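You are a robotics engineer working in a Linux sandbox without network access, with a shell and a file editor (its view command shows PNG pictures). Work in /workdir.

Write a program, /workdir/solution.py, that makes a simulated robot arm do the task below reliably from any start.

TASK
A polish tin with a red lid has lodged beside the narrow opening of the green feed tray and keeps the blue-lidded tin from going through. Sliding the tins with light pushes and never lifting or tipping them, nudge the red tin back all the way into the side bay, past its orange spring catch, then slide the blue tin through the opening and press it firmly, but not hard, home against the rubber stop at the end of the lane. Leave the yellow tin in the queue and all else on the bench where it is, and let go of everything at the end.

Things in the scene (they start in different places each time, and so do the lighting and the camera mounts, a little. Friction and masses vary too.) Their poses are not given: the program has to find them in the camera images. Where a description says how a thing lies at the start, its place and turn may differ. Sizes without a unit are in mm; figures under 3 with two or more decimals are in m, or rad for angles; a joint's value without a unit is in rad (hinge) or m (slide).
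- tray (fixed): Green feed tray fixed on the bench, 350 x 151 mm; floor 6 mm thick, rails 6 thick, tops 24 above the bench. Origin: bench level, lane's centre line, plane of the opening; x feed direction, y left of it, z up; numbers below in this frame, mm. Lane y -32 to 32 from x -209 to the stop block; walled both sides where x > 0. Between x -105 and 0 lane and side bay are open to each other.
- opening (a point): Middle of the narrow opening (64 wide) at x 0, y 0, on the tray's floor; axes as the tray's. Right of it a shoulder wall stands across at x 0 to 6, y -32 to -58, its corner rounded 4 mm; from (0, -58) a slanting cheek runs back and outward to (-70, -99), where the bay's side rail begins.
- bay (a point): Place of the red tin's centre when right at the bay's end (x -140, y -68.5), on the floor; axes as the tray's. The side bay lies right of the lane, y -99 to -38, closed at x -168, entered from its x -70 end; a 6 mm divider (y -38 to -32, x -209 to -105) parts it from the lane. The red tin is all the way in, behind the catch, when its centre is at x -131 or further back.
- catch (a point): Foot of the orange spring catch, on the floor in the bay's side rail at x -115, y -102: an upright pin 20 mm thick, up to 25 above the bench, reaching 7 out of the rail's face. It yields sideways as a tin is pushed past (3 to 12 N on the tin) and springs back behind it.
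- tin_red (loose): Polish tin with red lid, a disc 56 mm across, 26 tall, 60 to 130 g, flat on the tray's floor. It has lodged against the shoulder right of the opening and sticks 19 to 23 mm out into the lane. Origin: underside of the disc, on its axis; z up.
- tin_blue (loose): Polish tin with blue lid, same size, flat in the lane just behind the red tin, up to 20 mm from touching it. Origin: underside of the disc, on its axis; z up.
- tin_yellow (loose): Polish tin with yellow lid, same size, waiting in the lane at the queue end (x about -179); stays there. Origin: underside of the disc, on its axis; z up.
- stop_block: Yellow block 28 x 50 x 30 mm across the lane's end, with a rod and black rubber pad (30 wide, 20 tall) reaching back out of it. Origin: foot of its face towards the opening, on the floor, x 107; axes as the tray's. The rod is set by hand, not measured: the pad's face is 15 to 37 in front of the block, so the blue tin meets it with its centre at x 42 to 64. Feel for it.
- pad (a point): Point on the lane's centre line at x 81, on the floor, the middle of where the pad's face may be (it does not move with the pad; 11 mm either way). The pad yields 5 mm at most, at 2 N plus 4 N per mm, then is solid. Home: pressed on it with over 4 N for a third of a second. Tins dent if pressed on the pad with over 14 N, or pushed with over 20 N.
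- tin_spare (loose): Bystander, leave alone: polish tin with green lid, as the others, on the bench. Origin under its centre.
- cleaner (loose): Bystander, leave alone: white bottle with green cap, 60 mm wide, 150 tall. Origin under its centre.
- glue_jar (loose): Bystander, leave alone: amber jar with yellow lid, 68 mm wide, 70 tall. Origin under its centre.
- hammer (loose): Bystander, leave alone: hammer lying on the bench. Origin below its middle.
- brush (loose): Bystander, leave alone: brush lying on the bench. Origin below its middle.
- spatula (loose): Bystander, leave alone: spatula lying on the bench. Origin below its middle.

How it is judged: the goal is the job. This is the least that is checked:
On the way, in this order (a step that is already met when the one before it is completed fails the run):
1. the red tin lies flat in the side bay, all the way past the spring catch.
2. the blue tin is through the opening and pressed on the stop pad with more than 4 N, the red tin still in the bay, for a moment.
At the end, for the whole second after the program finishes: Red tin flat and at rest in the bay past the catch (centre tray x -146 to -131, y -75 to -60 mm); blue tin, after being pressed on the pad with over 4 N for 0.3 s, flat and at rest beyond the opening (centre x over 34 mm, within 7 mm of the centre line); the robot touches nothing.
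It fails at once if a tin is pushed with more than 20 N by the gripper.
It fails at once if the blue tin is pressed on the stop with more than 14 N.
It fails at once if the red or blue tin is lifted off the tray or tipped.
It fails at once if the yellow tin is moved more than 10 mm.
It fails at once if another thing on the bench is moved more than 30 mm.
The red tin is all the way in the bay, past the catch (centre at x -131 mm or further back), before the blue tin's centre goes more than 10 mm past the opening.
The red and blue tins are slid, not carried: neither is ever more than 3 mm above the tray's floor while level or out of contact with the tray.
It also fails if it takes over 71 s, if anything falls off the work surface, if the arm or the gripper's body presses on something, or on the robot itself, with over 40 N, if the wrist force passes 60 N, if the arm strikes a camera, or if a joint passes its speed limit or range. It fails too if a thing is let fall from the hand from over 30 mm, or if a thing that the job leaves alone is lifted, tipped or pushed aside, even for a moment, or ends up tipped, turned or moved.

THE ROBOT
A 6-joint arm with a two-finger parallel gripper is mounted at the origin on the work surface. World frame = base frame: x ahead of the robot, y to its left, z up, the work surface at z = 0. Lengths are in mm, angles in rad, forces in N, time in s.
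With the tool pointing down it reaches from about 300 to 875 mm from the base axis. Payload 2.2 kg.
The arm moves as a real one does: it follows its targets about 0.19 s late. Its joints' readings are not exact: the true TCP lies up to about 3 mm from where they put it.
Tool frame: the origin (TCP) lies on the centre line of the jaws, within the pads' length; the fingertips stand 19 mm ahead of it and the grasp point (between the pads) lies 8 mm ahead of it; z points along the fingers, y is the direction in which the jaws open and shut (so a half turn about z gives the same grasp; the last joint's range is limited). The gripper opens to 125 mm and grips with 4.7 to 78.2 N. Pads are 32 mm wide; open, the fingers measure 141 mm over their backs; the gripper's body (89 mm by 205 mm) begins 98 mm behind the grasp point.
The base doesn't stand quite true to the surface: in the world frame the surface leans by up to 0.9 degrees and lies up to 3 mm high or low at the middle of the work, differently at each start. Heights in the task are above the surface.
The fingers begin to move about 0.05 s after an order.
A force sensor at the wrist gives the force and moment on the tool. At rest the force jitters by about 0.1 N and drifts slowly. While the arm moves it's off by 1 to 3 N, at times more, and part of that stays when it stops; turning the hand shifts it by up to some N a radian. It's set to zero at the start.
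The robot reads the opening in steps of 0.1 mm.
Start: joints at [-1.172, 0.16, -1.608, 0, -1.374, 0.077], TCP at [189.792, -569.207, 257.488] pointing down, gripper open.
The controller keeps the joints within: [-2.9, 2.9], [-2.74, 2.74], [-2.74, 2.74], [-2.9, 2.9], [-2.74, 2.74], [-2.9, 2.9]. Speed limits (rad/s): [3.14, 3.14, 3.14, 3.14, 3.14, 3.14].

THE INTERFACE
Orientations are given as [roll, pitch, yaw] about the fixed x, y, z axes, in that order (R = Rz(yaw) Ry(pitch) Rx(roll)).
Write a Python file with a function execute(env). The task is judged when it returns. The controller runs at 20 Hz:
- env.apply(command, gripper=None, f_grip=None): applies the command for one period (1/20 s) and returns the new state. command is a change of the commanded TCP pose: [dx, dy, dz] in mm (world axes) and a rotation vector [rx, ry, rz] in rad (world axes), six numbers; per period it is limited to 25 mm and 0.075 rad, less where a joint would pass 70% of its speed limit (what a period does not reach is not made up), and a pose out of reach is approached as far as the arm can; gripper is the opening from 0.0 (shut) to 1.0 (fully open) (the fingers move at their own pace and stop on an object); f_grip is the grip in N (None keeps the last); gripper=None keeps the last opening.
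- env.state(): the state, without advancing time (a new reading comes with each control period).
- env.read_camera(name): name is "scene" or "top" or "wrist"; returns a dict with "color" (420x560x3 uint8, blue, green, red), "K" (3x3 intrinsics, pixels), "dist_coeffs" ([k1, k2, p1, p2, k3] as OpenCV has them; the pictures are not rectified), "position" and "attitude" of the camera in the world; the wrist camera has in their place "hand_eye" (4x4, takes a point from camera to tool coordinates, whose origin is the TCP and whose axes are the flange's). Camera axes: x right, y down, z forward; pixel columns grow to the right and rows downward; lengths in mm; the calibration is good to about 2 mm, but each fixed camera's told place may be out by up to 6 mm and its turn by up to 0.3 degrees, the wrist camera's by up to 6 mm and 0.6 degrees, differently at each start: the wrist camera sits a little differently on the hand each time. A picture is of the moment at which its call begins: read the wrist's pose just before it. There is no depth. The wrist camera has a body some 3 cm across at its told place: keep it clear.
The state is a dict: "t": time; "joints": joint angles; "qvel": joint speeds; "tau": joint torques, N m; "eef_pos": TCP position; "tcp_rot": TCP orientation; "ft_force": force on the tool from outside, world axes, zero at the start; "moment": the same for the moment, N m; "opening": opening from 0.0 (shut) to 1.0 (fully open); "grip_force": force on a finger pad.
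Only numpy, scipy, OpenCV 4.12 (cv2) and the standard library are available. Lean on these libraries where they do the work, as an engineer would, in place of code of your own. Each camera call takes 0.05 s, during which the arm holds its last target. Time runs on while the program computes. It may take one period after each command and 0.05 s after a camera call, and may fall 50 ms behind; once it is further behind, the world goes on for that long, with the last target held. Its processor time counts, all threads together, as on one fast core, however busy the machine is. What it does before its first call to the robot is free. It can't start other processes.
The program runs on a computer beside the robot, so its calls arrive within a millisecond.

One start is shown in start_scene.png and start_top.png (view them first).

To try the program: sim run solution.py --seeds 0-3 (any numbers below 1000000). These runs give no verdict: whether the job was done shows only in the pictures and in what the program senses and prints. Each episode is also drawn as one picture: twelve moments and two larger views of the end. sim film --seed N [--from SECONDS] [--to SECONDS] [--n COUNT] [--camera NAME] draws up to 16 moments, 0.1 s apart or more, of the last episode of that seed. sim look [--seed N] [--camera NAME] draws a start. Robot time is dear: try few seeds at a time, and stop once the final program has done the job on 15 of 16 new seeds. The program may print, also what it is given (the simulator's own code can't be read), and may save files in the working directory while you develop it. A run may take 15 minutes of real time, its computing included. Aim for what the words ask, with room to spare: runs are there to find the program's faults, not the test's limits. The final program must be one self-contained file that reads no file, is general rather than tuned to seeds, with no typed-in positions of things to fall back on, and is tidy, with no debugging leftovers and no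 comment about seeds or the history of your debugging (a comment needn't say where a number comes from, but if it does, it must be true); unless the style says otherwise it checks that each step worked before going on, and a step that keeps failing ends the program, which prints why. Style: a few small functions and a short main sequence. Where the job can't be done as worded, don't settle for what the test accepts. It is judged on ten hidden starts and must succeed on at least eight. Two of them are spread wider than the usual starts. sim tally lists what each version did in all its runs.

View /workdir/start_scene.png

View /workdir/start_top.png

```bash
cd /workdir; ls -la; sim --help; sim run --help; sim look --help; sim film --help; nproc; python3 -c "import cv2,scipy;print(cv2.__version__,scipy.__version__)"
```

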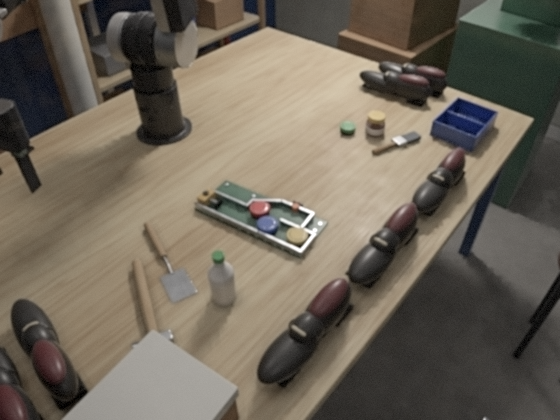

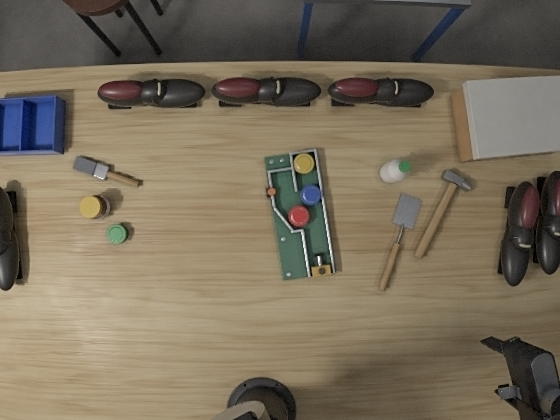

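```text
total 620
drwxr-xr-x  3 agent agent   4096 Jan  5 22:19 .
drwxr-xr-x 23 root  root    4096 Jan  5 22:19 ..
drwxr-xr-x  2 agent agent   4096 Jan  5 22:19 pics
-rw-r--r--  1 agent agent 322329 Jan  1  1970 start_scene.png
-rw-r--r--  1 agent agent 297753 Jan  1  1970 start_top.png
usage: sim [-h] {run,look,film,tally} ...

positional arguments:
  {run,look,film,tally}

options:
  -h, --help            show this help message and exit
usage: sim run [-h] [--seeds SEEDS] [--film] program

positional arguments:
  program

options:
  -h, --help     show this help message and exit
  --seeds SEEDS
  --film
usage: sim look [-h] [--seed SEED] [--camera CAMERA]

options:
  -h, --help       show this help message and exit
  --seed SEED
  --camera CAMERA
usage: sim film [-h] [--seed SEED] [--from START] [--to STOP] [--n N]
                [--camera CAMERA]

options:
  -h, --help       show this help message and exit
  --seed SEED
  --from START
  --to STOP
  --n N
  --camera CAMERA
4
4.12.0 1.16.1
```

```bash
cd /workdir; for s in 0 1 2 3 4 5 6 7; do sim look --seed $s --camera top; done; sim look --seed 0 --camera wrist; sim look --seed 0;  ls pics
```

```text
picture: /workdir/pics/look_1.png
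picture: /workdir/pics/look_2.png
picture: /workdir/pics/look_3.png
picture: /workdir/pics/look_4.png
picture: /workdir/pics/look_5.png
picture: /workdir/pics/look_6.png
picture: /workdir/pics/look_7.png
picture: /workdir/pics/look_8.png
picture: /workdir/pics/look_9.png
picture: /workdir/pics/look_10.png
look_1.png
look_10.png
look_2.png
look_3.png
look_4.png
look_5.png
look_6.png
look_7.png
look_8.png
look_9.png
```

```bash
cd /workdir; python3 -c "
import cv2,numpy as np
I=[cv2.imread(f'pics/look_{i}.png') for i in range(1,11)]
print([i.shape for i in I])
I=[cv2.resize(i,(560,420)) for i in I[:9]]
cv2.imwrite('m.png',np.vstack([np.hstack(I[i:i+3]) for i in (0,3,6)]))"
```

View /workdir/m.png

```text
[(420, 560, 3), (420, 560, 3), (420, 560, 3), (420, 560, 3), (420, 560, 3), (420, 560, 3), (420, 560, 3), (420, 560, 3), (420, 560, 3), (420, 560, 3)]
```

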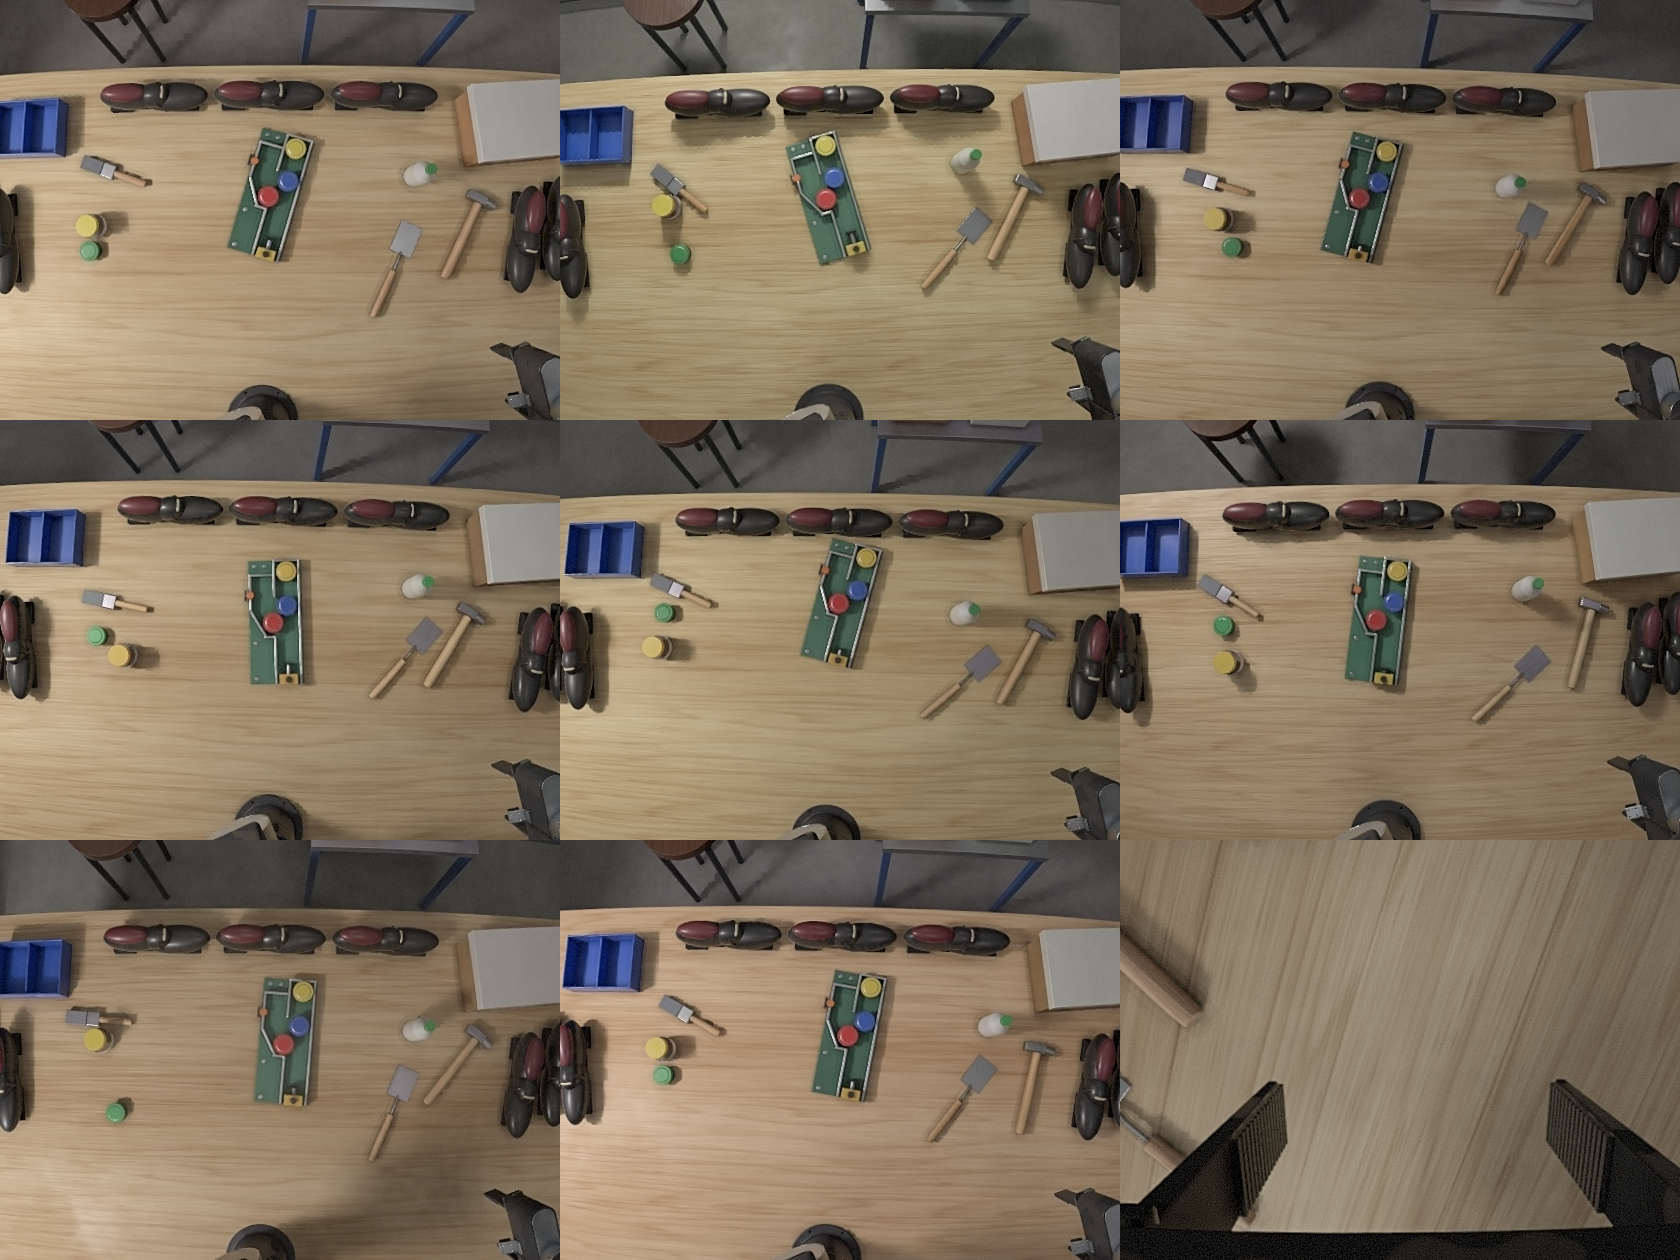

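```bash
cd /workdir; mkdir -p d; cat > probe.py <<'E'
import numpy as np, cv2, pickle
from scipy.spatial.transform import Rotation as R
def execute(env):
    np.set_printoptions(precision=3,suppress=True)
    s=env.state(); print(s)
    log=[]
    def snap(n):
        s=env.state(); c=env.read_camera(n); log.append((n,s,c)); cv2.imwrite(f'd/p{len(log)-1}.png',c['color']); return c
    for n in ('top','scene','wrist'):
        c=snap(n); print(n,{k:v for k,v in c.items() if k!='color'})
    P=[np.array(s['eef_pos'],float),R.from_euler('xyz',s['tcp_rot'])]
    print(P[1].as_matrix())
    def go(p,r,T,g=None):
        n=int(T*20); d=np.array(p)-P[0]; w=(r*P[1].inv()).as_rotvec()
        u=np.diff(0.5-0.5*np.cos(np.linspace(0,np.pi,n+1)))
        for k in u: env.apply(np.r_[d*k,w*k],gripper=g)
        for i in range(12): s=env.apply(np.zeros(6))
        P[0]=np.array(p,float);P[1]=r
        print(s['t'],s['eef_pos'],s['tcp_rot'],s['joints'],s['ft_force'],s['opening'])
    y0=s['tcp_rot'][2]
    rot=lambda y:R.from_euler('xyz',[np.pi,0,y])
    yy=np.round((y0+1.25)/(np.pi/2))*np.pi/2
    go([520,-50,220],rot(yy),2.5,0.0)
    for n in ('top','scene','wrist'): snap(n)
    go([520,-50,120],rot(yy),1)
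    for n in ('top','scene','wrist'): snap(n)
    go([520,-50,120],rot(yy),1,1.0)
    for n in ('wrist',): snap(n)
    go([560,-50,120],rot(yy+1.57),2,.3)
    for n in ('top','scene','wrist'): snap(n)
    pickle.dump(log,open('d/probe.pkl','wb'))
E
sim run probe.py --seeds 0; python3 -c "
import cv2,numpy as np
I=[cv2.imread(f'd/p{i}.png') for i in (4,5,6,7,8,9,10,11,12)]
cv2.imwrite('m.png',np.vstack([np.hstack(I[i:i+3]) for i in (0,3,6)]))"
```

View /workdir/m.png

```text
seed 0: ran (10.85 s)
  peaks (forces smoothed over 0.04 s; joint_speed as a share of its limit): {'wrist_N': 1.12, 'joint_speed': 0.39}
  printed:
    {'t': 0.0, 'joints': array([-1.172,  0.166, -1.608,  0.003, -1.374,  0.077]), 'qvel': array([ 0.002, -0.001, -0.   ,  0.   , -0.001, -0.   ]), 'tau': array([ -0.182, -39.625,  34.007,  -1.872,   0.013,   0.003]), 'eef_pos': array([ 190.458, -568.269,  253.505]), 'tcp_rot': array([-3.14 ,  0.007, -1.249]), 'ft_force': array([0., 0., 0.]), 'moment': array([-0.   , -0.001,  0.001]), 'grip_force': 0.0, 'opening': 0.9999840051183622}
    top {'K': array([[423.39 ,   0.   , 278.883],
           [  0.   , 423.39 , 206.941],
           [  0.   ,   0.   ,   1.   ]]), 'dist_coeffs': array([-0.128,  0.   ,  0.   ,  0.   ,  0.   ]), 'position': array([ 524.426,  -54.534, 1179.587]), 'attitude': array([-3.08 ,  0.006, -1.578])}
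    scene {'K': array([[462.778,   0.   , 285.586],
           [  0.   , 462.778, 200.997],
           [  0.   ,   0.   ,   1.   ]]), 'dist_coeffs': array([-0.117,  0.   ,  0.   ,  0.   ,  0.   ]), 'position': array([1192.346, -782.446,  931.68 ]), 'attitude': array([-2.317, -0.006,  0.689])}
    wrist {'K': array([[455.389,   0.   , 284.197],
           [  0.   , 455.389, 209.515],
           [  0.   ,   0.   ,   1.   ]]), 'dist_coeffs': array([-0.095,  0.   ,  0.   ,  0.   ,  0.   ]), 'hand_eye': array([[  -0.   ,   -0.972,   -0.236,   76.904],
           [   1.   ,   -0.   ,    0.   ,   -3.189],
           [  -0.   ,   -0.236,    0.972, -186.564],
           [   0.   ,    0.   ,    0.   ,    1.   ]])}
    [[ 0.316 -0.949 -0.   ]
     [-0.949 -0.316  0.007]
     [-0.007 -0.002 -1.   ]]
    3.25 [519.196 -51.302 224.028] [ 3.139 -0.007 -0.   ] [-0.009 -0.019 -1.86  -0.002 -1.294 -0.008] [-5.843 -2.926 -0.069] 0.00403870761356366
    5.0 [519.53  -50.962 124.26 ] [ 3.14  -0.007  0.001] [-0.008  0.076 -1.96  -0.002 -1.099 -0.008] [-6.206 -2.758 -0.115] 0.00403870761356366
    6.75 [519.34  -50.968 123.989] [ 3.14  -0.007  0.001] [-0.008  0.076 -1.96  -0.002 -1.099 -0.008] [-6.097 -2.692  0.076] 0.9999840051183622
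    9.4 [559.232 -50.912 123.718] [ 3.14  -0.007  1.57 ] [-0.013  0.175 -1.85   0.007 -1.115 -1.587] [ -4.001 -10.411  -0.04 ] 0.2996721049264235
seed 0 drawn, picture: /workdir/pics/film_1_0.png
1 run
```

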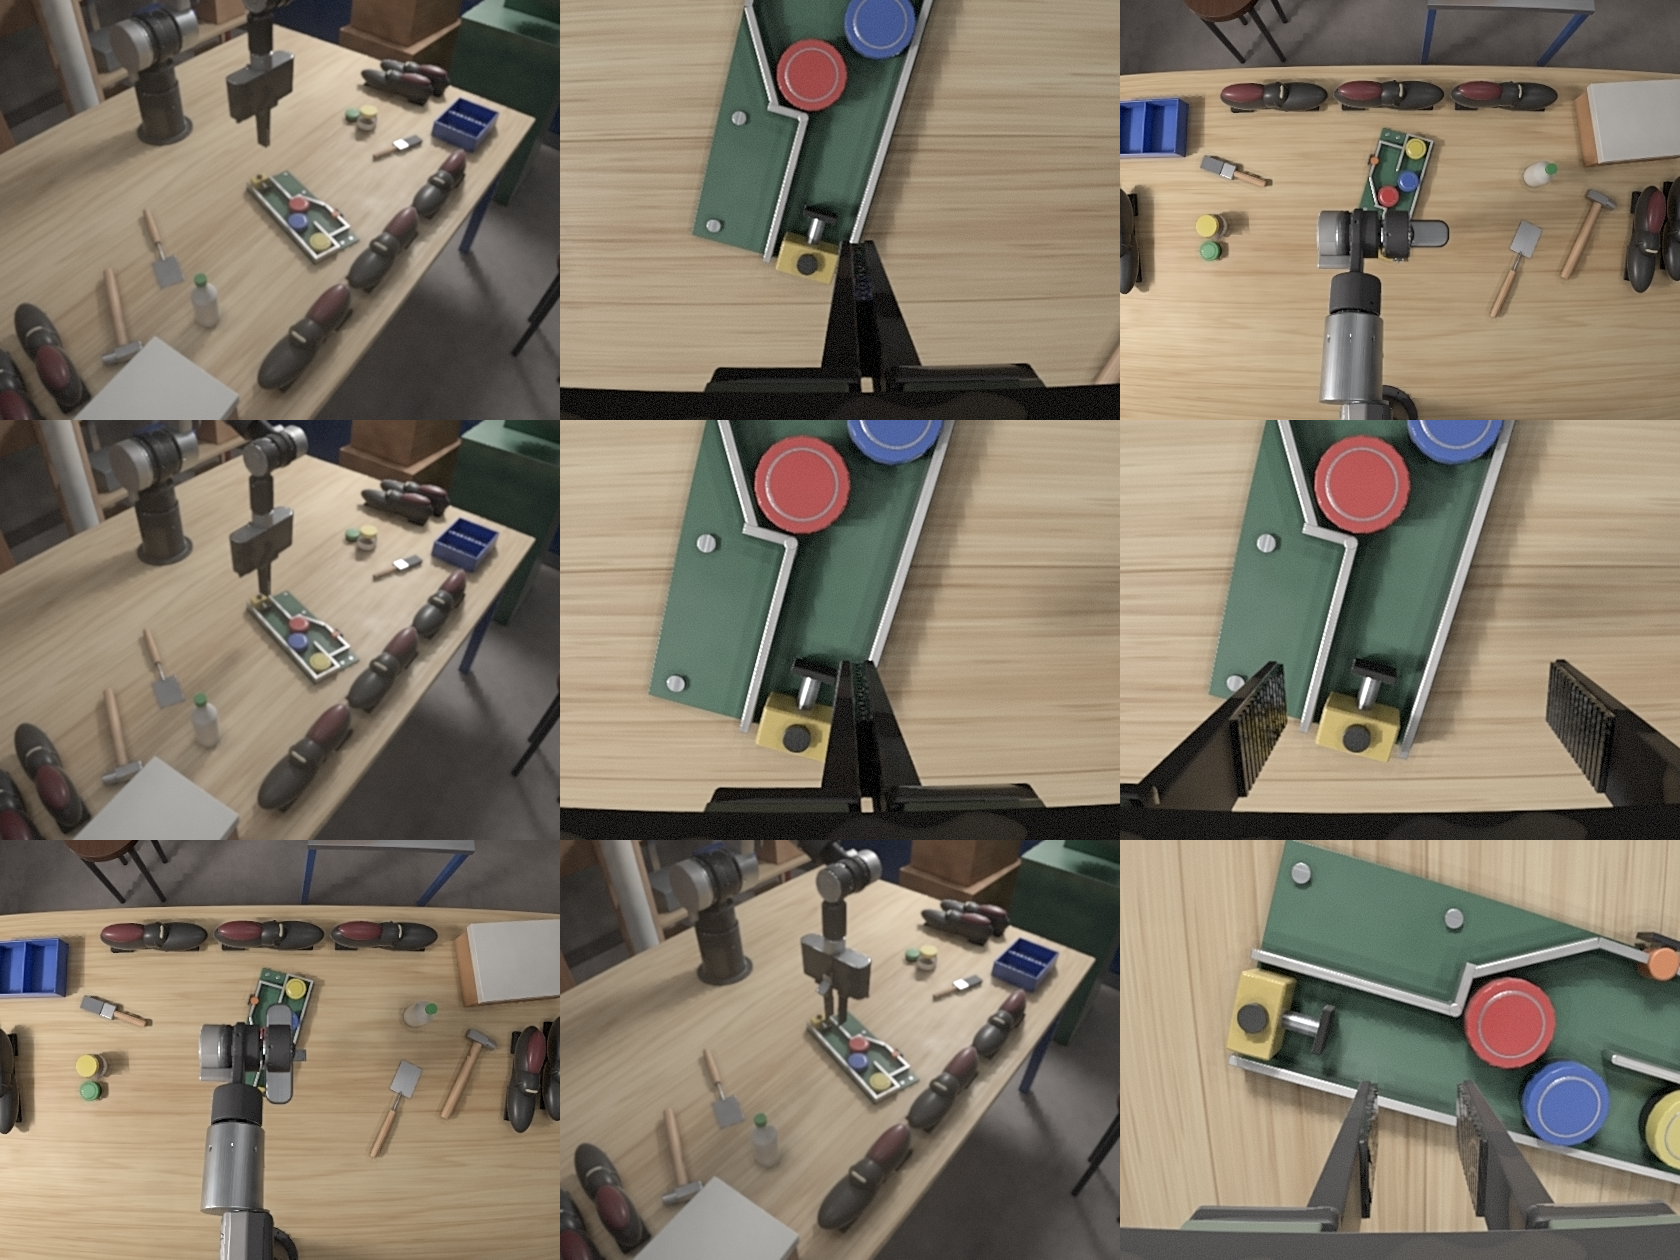

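```bash
cd /workdir; python3 -c "
import cv2,numpy as np
g=lambda a:(255*(a/255.)**.5).astype('uint8')
r=lambda n,x,y,w:cv2.resize(g(cv2.imread(f'd/p{n}.png')[y:y+w,x:x+w]),(560,560),interpolation=cv2.INTER_CUBIC)
cv2.imwrite('m.png',np.vstack([np.hstack([r(8,220,225,170),r(9,40,225,170),r(12,220,225,170)]),np.hstack([r(4,220,70,90),r(10,220,90,100),r(0,470,320,90)])]))"
```

View /workdir/m.png

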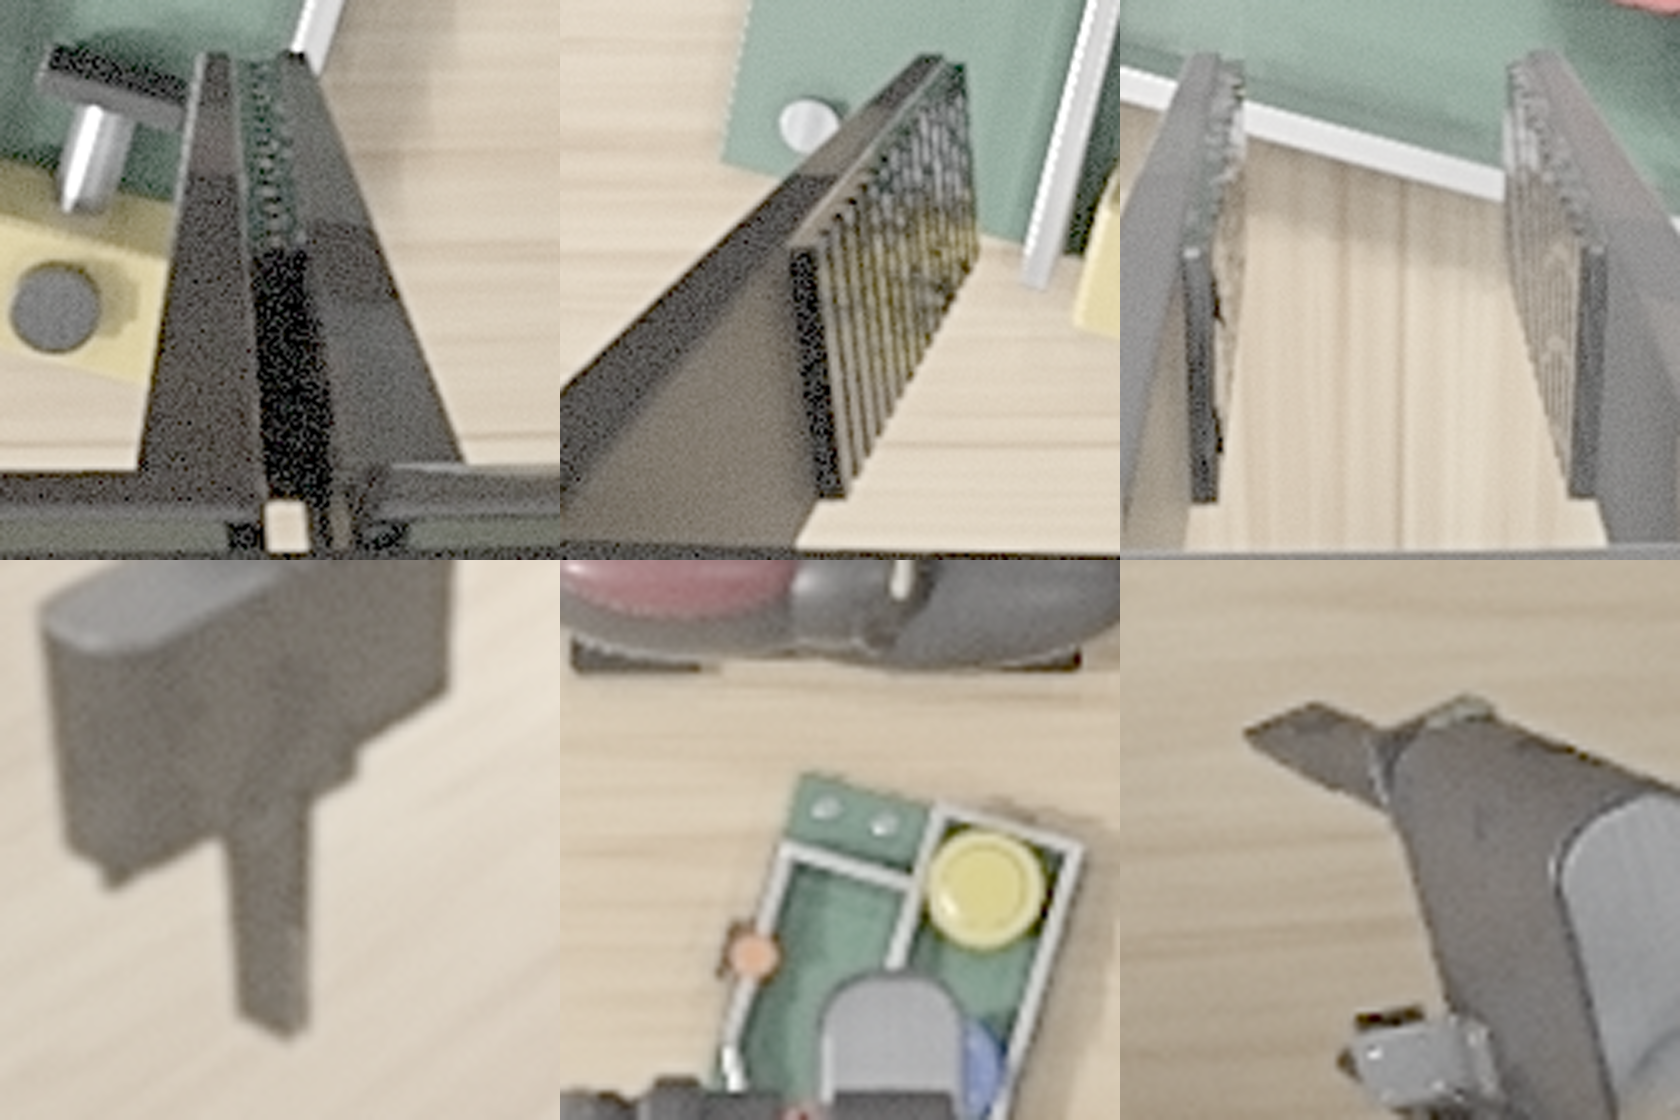

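```bash
cd /workdir; cat > vis.py <<'E'
import cv2
import numpy as np
from scipy.spatial.transform import Rotation

# The tray and the tins, in the tray's frame (mm).
FLOOR_Z, RAIL_Z, LID_Z = 6.0, 24.0, 32.0
RAIL_WIDTH = 6.0
RAILS = [  # centre lines
    [(135, 35), (-212, 35), (-212, -35), (-108, -35)],
    [(135, -35), (3, -35), (3, -59.7), (-69.2, -102), (-171, -102), (-171, -35)],
]
TRAY_MIDDLE = np.array([-40.0, -37.0])
TIN_RADIUS, LID_RING_RADIUS = 28.0, 20.5
HUES = {"red": 0, "blue": 112, "yellow": 26, "green": 75}

# The part of the tray's plane that pictures are mapped to: corner and size (mm), pixels per mm.
TRAY_MAP = (np.array([-240.0, -135.0]), (400, 200), 2.0)
BENCH_MAP = (np.array([200.0, -550.0]), (750, 1100), 0.5)


class Failure(Exception):
    """A step of the job did not work."""


def frame(rotation, position):
    matrix = np.eye(4)
    matrix[:3, :3], matrix[:3, 3] = rotation.as_matrix(), position
    return matrix


def transform(matrix, points):
    return np.asarray(points) @ matrix[:3, :3].T + matrix[:3, 3]


def level_tray(middle, yaw):
    """Pose of a level tray whose middle, at the height of the rails, is at this world point."""
    turn = Rotation.from_euler("z", yaw)
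    return frame(turn, middle - turn.apply([*TRAY_MIDDLE, RAIL_Z]))


def project(shot, camera, points):
    """Pixels of the points, given in the same frame as the camera's pose."""
    rays = transform(np.linalg.inv(camera), points)
    xy = rays[..., :2] / rays[..., 2:]
    k1, k2, _, _, k3 = shot["dist_coeffs"]
    xy = xy * np.polyval([k3, k2, k1, 1], (xy ** 2).sum(-1, keepdims=True))
    return xy * np.diag(shot["K"])[:2] + shot["K"][:2, 2]


def plan_view(shot, camera, area, height):
    """The picture as a map of the level plane at this height: columns are x, rows are y."""
    corner, size, scale = area
    x, y = np.meshgrid(*(c + np.arange(s * scale) / scale for c, s in zip(corner, size)))
    pixels = project(shot, camera, np.dstack([x, y, np.full_like(x, height)]))
    return cv2.remap(shot["color"], pixels.astype(np.float32), None, cv2.INTER_LINEAR)


def colour_mask(image, colour):
    hue, saturation, value = cv2.split(cv2.cvtColor(cv2.blur(image, (3, 3)), cv2.COLOR_BGR2HSV))
    off = np.abs((hue.astype(int) - HUES[colour] + 90) % 180 - 90)
    width, least = (25, 45) if colour == "green" else (10, 90)
    return ((off <= width) & (saturation > least) & (value > 25)).astype(np.uint8)


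def thin_white(image, width):
    """How much each pixel looks like part of a white line narrower than this many pixels."""
    image = image.astype(np.float32)
    white = np.maximum(2 * image.min(2) - image.max(2), 0)
    return cv2.morphologyEx(white, cv2.MORPH_TOPHAT, np.ones((width, width), np.uint8))


def fit_rails(shot, camera):
    """Correct the camera's pose in the tray's frame by the rails; returns it and the match."""
    corner, size, scale = TRAY_MAP
    seen = thin_white(plan_view(shot, camera, (corner, size, 1.0), RAIL_Z), 13)
    model = np.zeros((size[1] * 4, size[0] * 4), np.uint8)
    lines = [np.int32(np.round((np.array(rail) - corner) * 4)) for rail in RAILS]
    cv2.polylines(model, lines, False, 255, int(RAIL_WIDTH * 4))
    model = np.float32(cv2.blur(model, (5, 5))[::4, ::4])
    warp = np.eye(3, dtype=np.float32)
    until = (cv2.TERM_CRITERIA_COUNT | cv2.TERM_CRITERIA_EPS, 30, 1e-4)
    for blur, motion, rows in ((8, cv2.MOTION_EUCLIDEAN, 2), (3, cv2.MOTION_AFFINE, 2),
                               (1, cv2.MOTION_HOMOGRAPHY, 3)):
        pair = [cv2.GaussianBlur(image, (0, 0), blur) for image in (model, seen)]
        try:
            match, warp[:rows] = cv2.findTransformECC(*pair, warp[:rows].copy(), motion, until, None, 1)
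        except cv2.error:
            return camera, 0.0
    points = np.vstack(RAILS).astype(float)
    apparent = cv2.perspectiveTransform((points - corner)[None], warp)[0] + corner
    height = np.full((len(points), 1), RAIL_Z)
    pixels = project(shot, camera, np.hstack([apparent, height]))
    guess = np.linalg.inv(camera)
    _, turn, shift = cv2.solvePnP(np.hstack([points, height]), pixels, shot["K"], shot["dist_coeffs"],
                                  cv2.Rodrigues(guess[:3, :3])[0], guess[:3, 3:].copy(), True)
    return np.linalg.inv(frame(Rotation.from_rotvec(turn.ravel()), shift.ravel())), match


def find_tin(lids, colour):
    """Centre of a tin in the plan view of the lids: roughly by colour, then by the lid's ring."""
    corner, _, scale = TRAY_MAP
    reach = int(TIN_RADIUS * scale)
    radius = np.hypot(*np.mgrid[-reach:reach + 1, -reach:reach + 1]) / scale
    disc = np.float32(radius < TIN_RADIUS)
    cover = cv2.filter2D(np.float32(colour_mask(lids, colour)), -1, disc / disc.sum())
    if cover.max() < 0.5:
        raise Failure(f"the {colour} tin is not to be seen on the tray")
    ring = np.float32(np.exp(-(radius - LID_RING_RADIUS) ** 2 / 2))
    lines = cv2.morphologyEx(lids.min(2), cv2.MORPH_TOPHAT, np.ones((7, 7), np.uint8))
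    score = cv2.filter2D(np.float32(lines), -1, ring)
    best = cv2.minMaxLoc(score, np.uint8(cover > 0.9 * cover.max()))[3]
    return corner + np.array(best) / scale


def find_tray(shot):
    """Rough pose of the tray in the world, from a fixed camera."""
    camera = frame(Rotation.from_euler("xyz", shot["attitude"]), shot["position"])
    corner, _, scale = BENCH_MAP
    green = colour_mask(plan_view(shot, camera, BENCH_MAP, FLOOR_Z), "green")
    green = cv2.morphologyEx(green, cv2.MORPH_OPEN, np.ones((3, 3), np.uint8))
    green = cv2.morphologyEx(green, cv2.MORPH_CLOSE, np.ones((13, 13), np.uint8))
    outlines, _ = cv2.findContours(green, cv2.RETR_EXTERNAL, cv2.CHAIN_APPROX_SIMPLE)
    if not outlines:
        raise Failure("no green tray is to be seen on the bench")
    centre, (length, width), angle = cv2.minAreaRect(max(outlines, key=cv2.contourArea))
    middle = np.array([*(corner + np.array(centre) / scale), RAIL_Z])
    yaw = np.radians(angle if length > width else angle + 90)
    fits = [fit_rails(shot, np.linalg.inv(level_tray(middle, yaw + flip)) @ camera)
            for flip in (0, np.pi)]
    fitted, match = max(fits, key=lambda fit: fit[1])
    tray = camera @ np.linalg.inv(fitted)
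    print([f[1] for f in fits], middle, np.degrees(yaw), length*2, width*2, transform(tray,[*TRAY_MIDDLE,RAIL_Z]), np.degrees(np.arctan2(tray[1,0],tray[0,0])))
    return level_tray(middle, np.arctan2(tray[1,0],tray[0,0]))
E
cat > t1.py <<'E'
from vis import *
import pickle,time
np.set_printoptions(precision=2,suppress=True)
L=pickle.load(open('d/probe.pkl','rb'))
top=L[0][2]
for i in range(1,9):
    find_tray(dict(top,color=cv2.imread(f'pics/look_{i}.png')))
tray=find_tray(top)
out=[]
for i in (5,12):
    n,s,c=L[i]
    cam=frame(Rotation.from_euler('xyz',s['tcp_rot']),s['eef_pos'])@c['hand_eye']
    t=time.process_time()
    f,m=fit_rails(c,np.linalg.inv(tray)@cam); T=cam@np.linalg.inv(f)
    print(time.process_time()-t,m,transform(T,[*TRAY_MIDDLE,RAIL_Z]),Rotation.from_matrix(T[:3,:3]).as_euler('xyz',degrees=True))
    lids=plan_view(c,f,TRAY_MAP,LID_Z); P=[find_tin(lids,k) for k in ('red','blue')];print(P)
    A=(TRAY_MAP[0],TRAY_MAP[1],4)
    v=plan_view(c,f,A,RAIL_Z)
    cv2.polylines(v,[np.int32((np.array(r)-A[0])*4) for r in RAILS],False,(0,0,255),1)
    out.append(v)
v=plan_view(c,f,A,LID_Z)
for p in P:
    for r in (20.5,28): cv2.circle(v,tuple(np.int32((p-A[0])*4)),int(r*4),(0,255,0),1)
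cv2.imwrite('m.png',np.vstack([out[1],v]))
E
python3 t1.py
```

View /workdir/m.png

```text
[0.8582909618041334, 0.33415204470701904] [634.5  -19.93  24.  ] 163.0724868774414 134.1839141845703 342.822021484375 [634.11 -20.92  23.06] 163.09888451151585
[0.0, 0.7946414467812003] [621.73 -13.36  24.  ] 16.08165168762207 333.8453063964844 134.140625 [627.51 -11.62  -3.84] -163.85666717136786
[0.8004596706909144, 0.4169915618746459] [628.41  60.29  24.  ] 164.6784896850586 131.4041290283203 336.42413330078125 [630.61  61.66  -3.17] 164.49264965293912
[0.4419789250495179, 0.82310095770224] [612.61 -32.48  24.  ] 1.2188751697540283 336.689697265625 130.82144165039062 [614.67 -32.02  -4.25] -178.85915040933236
[0.8439183564124959, 0.37083156847240367] [667.25 -50.23  24.  ] 163.85565948486328 129.97952270507812 333.467529296875 [671.61 -50.51 -11.64] 164.09914066908772
[0.838292667528018, 0.4262372125932324] [618.72  13.78  24.  ] 172.87498474121094 135.69400024414062 341.3435974121094 [621.41  13.71   4.84] 172.9994708087932
[0.0, 0.37434026644504004] [533.17 -20.01  24.  ] 175.2363510131836 54.6439323425293 155.1289825439453 [584.52  -6.72 197.38] -5.682125219367697
[0.8542714084808698, 0.4024812983040098] [629.65 -73.23  24.  ] 168.53046417236328 131.18206787109375 336.53399658203125 [633.2  -72.86   9.13] 168.60464478808856
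[0.8582909618041334, 0.33415204470701904] [634.5  -19.93  24.  ] 163.0724868774414 134.1839141845703 342.822021484375 [634.11 -20.92  23.06] 163.09888451151585
0.02768519100000022 0.0 [634.5  -19.93  24.  ] [  0.    0.  163.1]
[array([-24., -30.]), array([-80. ,  10.5])]
0.10644168200000026 0.7095821869129408 [632.5  -30.17   7.46] [ -2.38  -4.85 162.99]
[array([-32., -39.]), array([-94.,   5.])]
```

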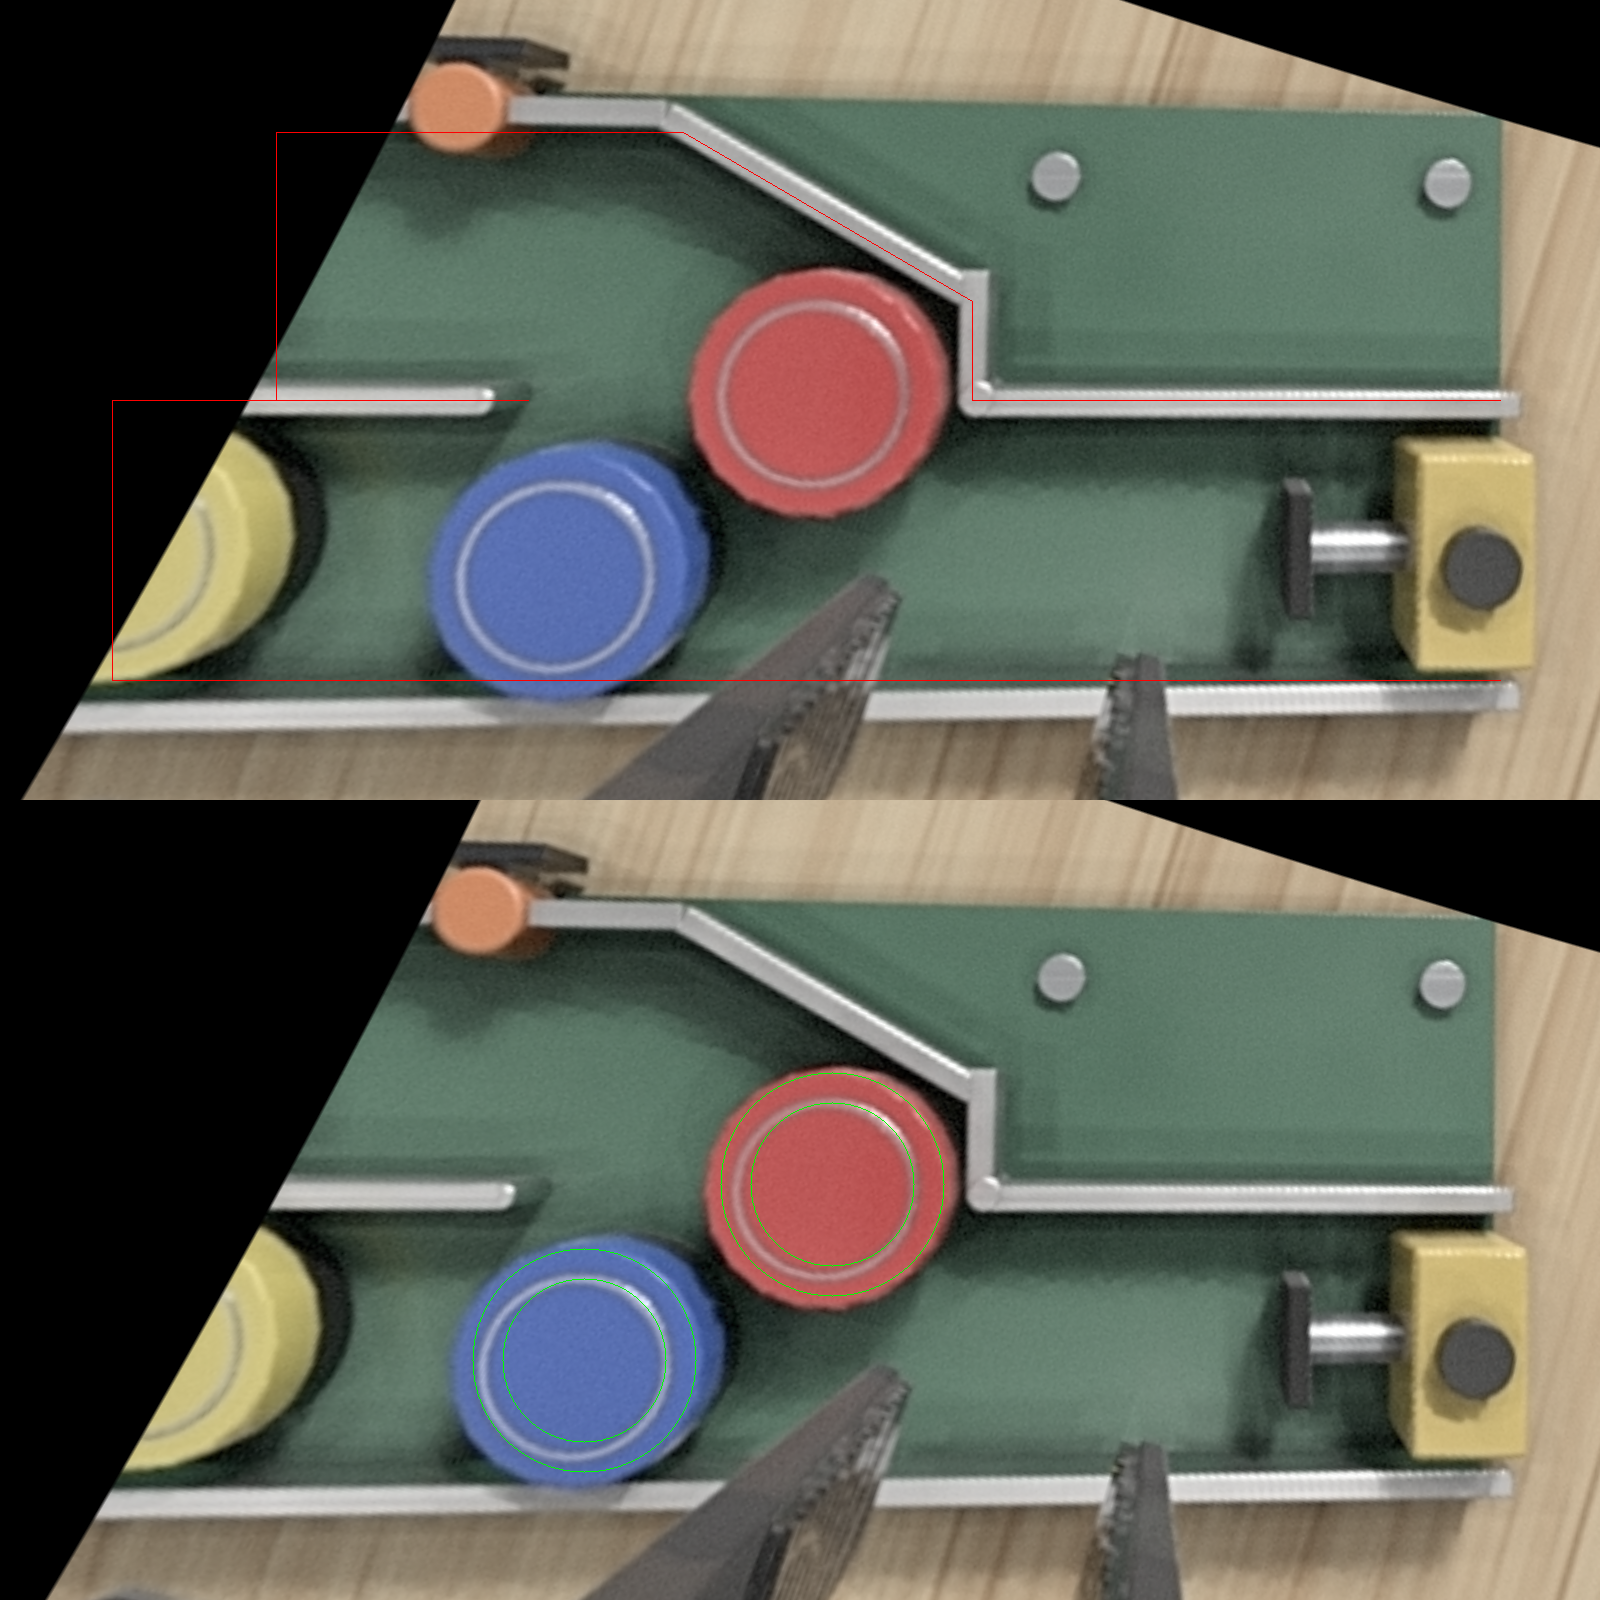

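```bash
cd /workdir; cat > vis.py <<'E'
"""Clear the jam in the feed tray: red tin back into the side bay, blue tin home on the stop.

The shut fingers serve as a flat blade that pushes the tins. Lengths are in mm, forces in N,
and places are in the tray's frame unless they are said to be in the world's.
"""
import cv2
import numpy as np
from scipy.ndimage import gaussian_filter1d
from scipy.optimize import least_squares
from scipy.spatial.transform import Rotation

FLOOR_Z, RAIL_Z, LID_Z = 6.0, 24.0, 32.0
RAIL_WIDTH = 6.0
RAILS = np.array([  # centre lines
    [(135, 35), (-212, 35)], [(-212, 35), (-212, -35)], [(-212, -35), (-105, -35)],
    [(135, -35), (3, -35)], [(3, -35), (3, -62)], [(1.5, -60.6), (-68.5, -101.6)],
    [(-69, -102), (-171, -102)], [(-171, -102), (-171, -35)],
])
TRAY_MIDDLE = np.array([-40.0, -33.0, RAIL_Z])
TIN_RADIUS, LID_RING_RADIUS = 28.0, 21.0
LID_HUES = {"red": 0, "blue": 112, "yellow": 26}

# Areas that pictures are mapped to: corner, size, pixels per mm.
TRAY_MAP = (np.array([-250.0, -140.0]), (420, 220), 2.0)
BENCH_MAP = (np.array([100.0, -600.0]), (900, 1200), 1 / 3)


class Failure(Exception):
    """A step of the job did not work."""


# ---------------------------------------------------------------- geometry

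def frame(rotation, position):
    matrix = np.eye(4)
    matrix[:3, :3], matrix[:3, 3] = rotation.as_matrix(), position
    return matrix


def transform(matrix, points):
    return np.asarray(points) @ matrix[:3, :3].T + matrix[:3, 3]


def level_tray(middle, yaw):
    """Pose of a level tray with its middle at this world point."""
    turn = Rotation.from_euler("z", yaw)
    return frame(turn, middle - turn.apply(TRAY_MIDDLE))


def at_height(xy, height):
    return np.insert(np.asarray(xy, float), 2, height, axis=-1)


# ---------------------------------------------------------------- vision

def sample(shot, camera, points):
    """Colours seen at a grid of points, given in the same frame as the camera's pose."""
    rays = transform(np.linalg.inv(camera), points)
    xy = np.clip(rays[..., :2] / rays[..., 2:], -1, 1)
    k1, k2, _, _, k3 = shot["dist_coeffs"]
    xy *= np.polyval([k3, k2, k1, 1], (xy ** 2).sum(-1, keepdims=True))
    pixels = xy * np.diag(shot["K"])[:2] + shot["K"][:2, 2]
    return cv2.remap(shot["color"], np.float32(pixels), None, cv2.INTER_LINEAR)


def plan_view(shot, camera, area, height):
    """The picture as a map of the level plane at this height: columns are x, rows are y."""
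    corner, size, scale = area
    axes = [start + np.arange(length * scale) / scale for start, length in zip(corner, size)]
    return sample(shot, camera, at_height(np.dstack(np.meshgrid(*axes)), height))


def whiteness(image):
    return np.maximum(2 * np.float32(image.min(2)) - image.max(2), 0)


def search_rails(shot, camera, area, yaws):
    """Rough pose of the tray: the place and yaw at which its white rails match best."""
    corner, _, scale = area
    white = whiteness(plan_view(shot, camera, area, RAIL_Z))
    width = int(2.5 * RAIL_WIDTH * scale) | 1
    seen = cv2.morphologyEx(white, cv2.MORPH_TOPHAT, np.ones((width, width), np.uint8))
    seen = cv2.GaussianBlur(seen, (0, 0), 1)
    found = []
    for yaw in yaws:
        ends = transform(level_tray(np.zeros(3), yaw), at_height(RAILS, RAIL_Z))[..., :2] * scale
        low = ends.min((0, 1)) - 4
        lines = np.int32(np.round(ends - low))
        model = np.zeros(lines.max((0, 1))[::-1] + 5, np.float32)
        model = cv2.GaussianBlur(cv2.polylines(model, list(lines), False, 1), (0, 0), 1.3)
        _, match, _, place = cv2.minMaxLoc(cv2.matchTemplate(seen, model, cv2.TM_CCOEFF_NORMED))
        found.append((match, level_tray(at_height(corner + (place - low) / scale, RAIL_Z), yaw)))
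    match, tray = max(found, key=lambda candidate: candidate[0])
    print('match',match) #DBG
    if match < 0.35:
        raise Failure("the tray is not to be seen")
    return tray


def rail_points(shot, camera, reach):
    """Points along the rails, their normals, and where across each the rail's middle is seen."""
    points, normals = [], []
    for start, end in RAILS:
        length = np.linalg.norm(end - start)
        along = (end - start) / length
        for distance in np.arange(7, length - 6, 3):
            points.append(at_height(start + distance * along, RAIL_Z))
            normals.append([-along[1], along[0], 0])
    points, normals = np.array(points), np.array(normals)
    step = 0.2
    half = round(RAIL_WIDTH / 2 / step)
    across = np.arange(-reach - RAIL_WIDTH / 2, reach + RAIL_WIDTH / 2, step)
    profiles = whiteness(sample(shot, camera, points[:, None] + across[:, None] * normals[:, None]))
    slope = gaussian_filter1d(profiles, 0.6 / step, order=1, mode="nearest")
    edges = np.sqrt(np.maximum(slope[:, :-2 * half], 0) * np.maximum(-slope[:, 2 * half:], 0))
    seen = points + across[edges.argmax(1) + half, None] * normals
    clear = edges.max(1) > 0.4 * np.percentile(edges.max(1), 75)
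    return points[clear], normals[clear], seen[clear]


def locate_camera(shot, guess):
    """The camera's pose in the tray's frame, fitted to the rails."""
    rough = search_rails(shot, guess, (*TRAY_MAP[:2], 0.5), np.radians(np.arange(-3, 4)))
    camera = np.linalg.inv(rough) @ guess
    for reach in (7, 4, 3):
        points, normals, seen = rail_points(shot, camera, reach)
        eye = camera[:3, 3]

        def misses(change):
            rays = Rotation.from_rotvec(change[:3]).apply(seen - eye)
            origin = eye + change[3:]
            hits = origin + rays * (RAIL_Z - origin[2]) / rays[:, 2:]
            return ((hits - points) * normals).sum(1)

        fit = least_squares(misses, np.zeros(6), loss="cauchy", f_scale=reach / 7, x_scale="jac")
        turn = Rotation.from_rotvec(fit.x[:3]) * Rotation.from_matrix(camera[:3, :3])
        camera = frame(turn, eye + fit.x[3:])
    print('fit',len(fit.fun),np.sum(np.abs(fit.fun) < 1),np.median(np.abs(fit.fun))) #DBG
    if np.sum(np.abs(fit.fun) < 1) < 100:
        raise Failure("the wrist camera does not see enough of the tray's rails")
    return camera


def find_tin(lids, colour):
    """Centre of a tin in the plan view of the lids: roughly by colour, then by the lid's ring."""
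    corner, _, scale = TRAY_MAP
    hue, saturation, _ = cv2.split(cv2.cvtColor(cv2.blur(lids, (3, 3)), cv2.COLOR_BGR2HSV))
    coloured = (np.abs((np.int32(hue) - LID_HUES[colour] + 90) % 180 - 90) < 10) & (saturation > 70)
    reach = int(TIN_RADIUS * scale)
    radius = np.hypot(*np.mgrid[-reach:reach + 1, -reach:reach + 1]) / scale
    disc = np.float32(radius < TIN_RADIUS)
    cover = cv2.filter2D(np.float32(coloured), -1, disc / disc.sum(), borderType=cv2.BORDER_CONSTANT)
    if cover.max() < 0.5:
        raise Failure(f"the {colour} tin is not to be seen on the tray")
    ring = np.float32(np.exp(-(radius - LID_RING_RADIUS) ** 2 / 2))
    lines = cv2.morphologyEx(lids.min(2), cv2.MORPH_TOPHAT, np.ones((7, 7), np.uint8))
    score = cv2.filter2D(np.float32(np.minimum(lines, 40)), -1, ring)
    best = cv2.minMaxLoc(score, np.uint8(cover > 0.85 * cover.max()))[3]
    return corner + np.array(best) / scale
E
cat > t1.py <<'E'
from vis import *
import pickle,time
np.set_printoptions(precision=2,suppress=True)
L=pickle.load(open('d/probe.pkl','rb'))
top=L[0][2]
def find_tray(shot):
    t=time.process_time()
    T=search_rails(shot,frame(Rotation.from_euler("xyz", shot["attitude"]), shot["position"]),BENCH_MAP,np.radians(np.arange(0,360,3)))
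    print(time.process_time()-t,transform(T,TRAY_MIDDLE),np.degrees(np.arctan2(T[1,0],T[0,0])));return T
for i in range(1,9):
    find_tray(dict(top,color=cv2.imread(f'pics/look_{i}.png')))
tray=find_tray(top)
out=[]
for i in (5,12):
    n,s,c=L[i]
    cam=frame(Rotation.from_euler('xyz',s['tcp_rot']),s['eef_pos'])@c['hand_eye']
    t=time.process_time()
    f=locate_camera(c,np.linalg.inv(tray)@cam); T=cam@np.linalg.inv(f)
    print(time.process_time()-t,transform(T,TRAY_MIDDLE),Rotation.from_matrix(T[:3,:3]).as_euler('xyz',degrees=True))
    lids=plan_view(c,f,TRAY_MAP,LID_Z); P=[find_tin(lids,k) for k in ('red','blue')];print(P)
    A=(TRAY_MAP[0],TRAY_MAP[1],3)
    v=plan_view(c,f,A,RAIL_Z)
    cv2.polylines(v,[np.int32((np.array(r)-A[0])*3) for r in RAILS],False,(0,0,255),1)
    out.append(v)
v=plan_view(c,f,A,LID_Z)
for p in P:
    for r in (21,28): cv2.circle(v,tuple(np.int32((p-A[0])*3)),int(r*3),(0,255,0),1)
cv2.imwrite('m.png',np.vstack([out[1],v]))
E
python3 t1.py
```

View /workdir/m.png

```text
match 0.7945800423622131
0.20374241699999995 [632.45 -26.18  24.  ] 162.0
match 0.7108809947967529
0.20547761799999997 [623.55 -18.02  24.  ] -165.00000000000003
match 0.7911428809165955
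0.19603316999999998 [625.64  56.2   24.  ] 165.0
match 0.7352026700973511
0.1968228700000001 [611. -37.  24.] 180.0
match 0.7464295625686646
0.1939536879999999 [664.64 -54.8   24.  ] 165.0
match 0.7943062782287598
0.19857228299999985 [620.15   7.61  24.  ] 174.0
match 0.8149923086166382
0.19348330999999996 [614.15 -64.39  24.  ] 174.0
match 0.8146169185638428
0.1991215930000001 [630.31 -77.73  24.  ] 168.0
match 0.7945800423622131
0.20558979700000002 [632.45 -26.18  24.  ] 162.0
match 0.5406960844993591
fit 138 138 0.00608367415556188
0.041648613 [624.54 -29.43  28.71] [ -1.61   0.03 163.65]
[array([-31., -38.]), array([-86. ,   2.5])]
match 0.6404716372489929
fit 179 179 0.006385578335219577
0.03436873600000023 [629.49 -31.52  27.89] [ -0.29  -0.72 163.61]
[array([-31. , -37.5]), array([-86.,   3.])]
```

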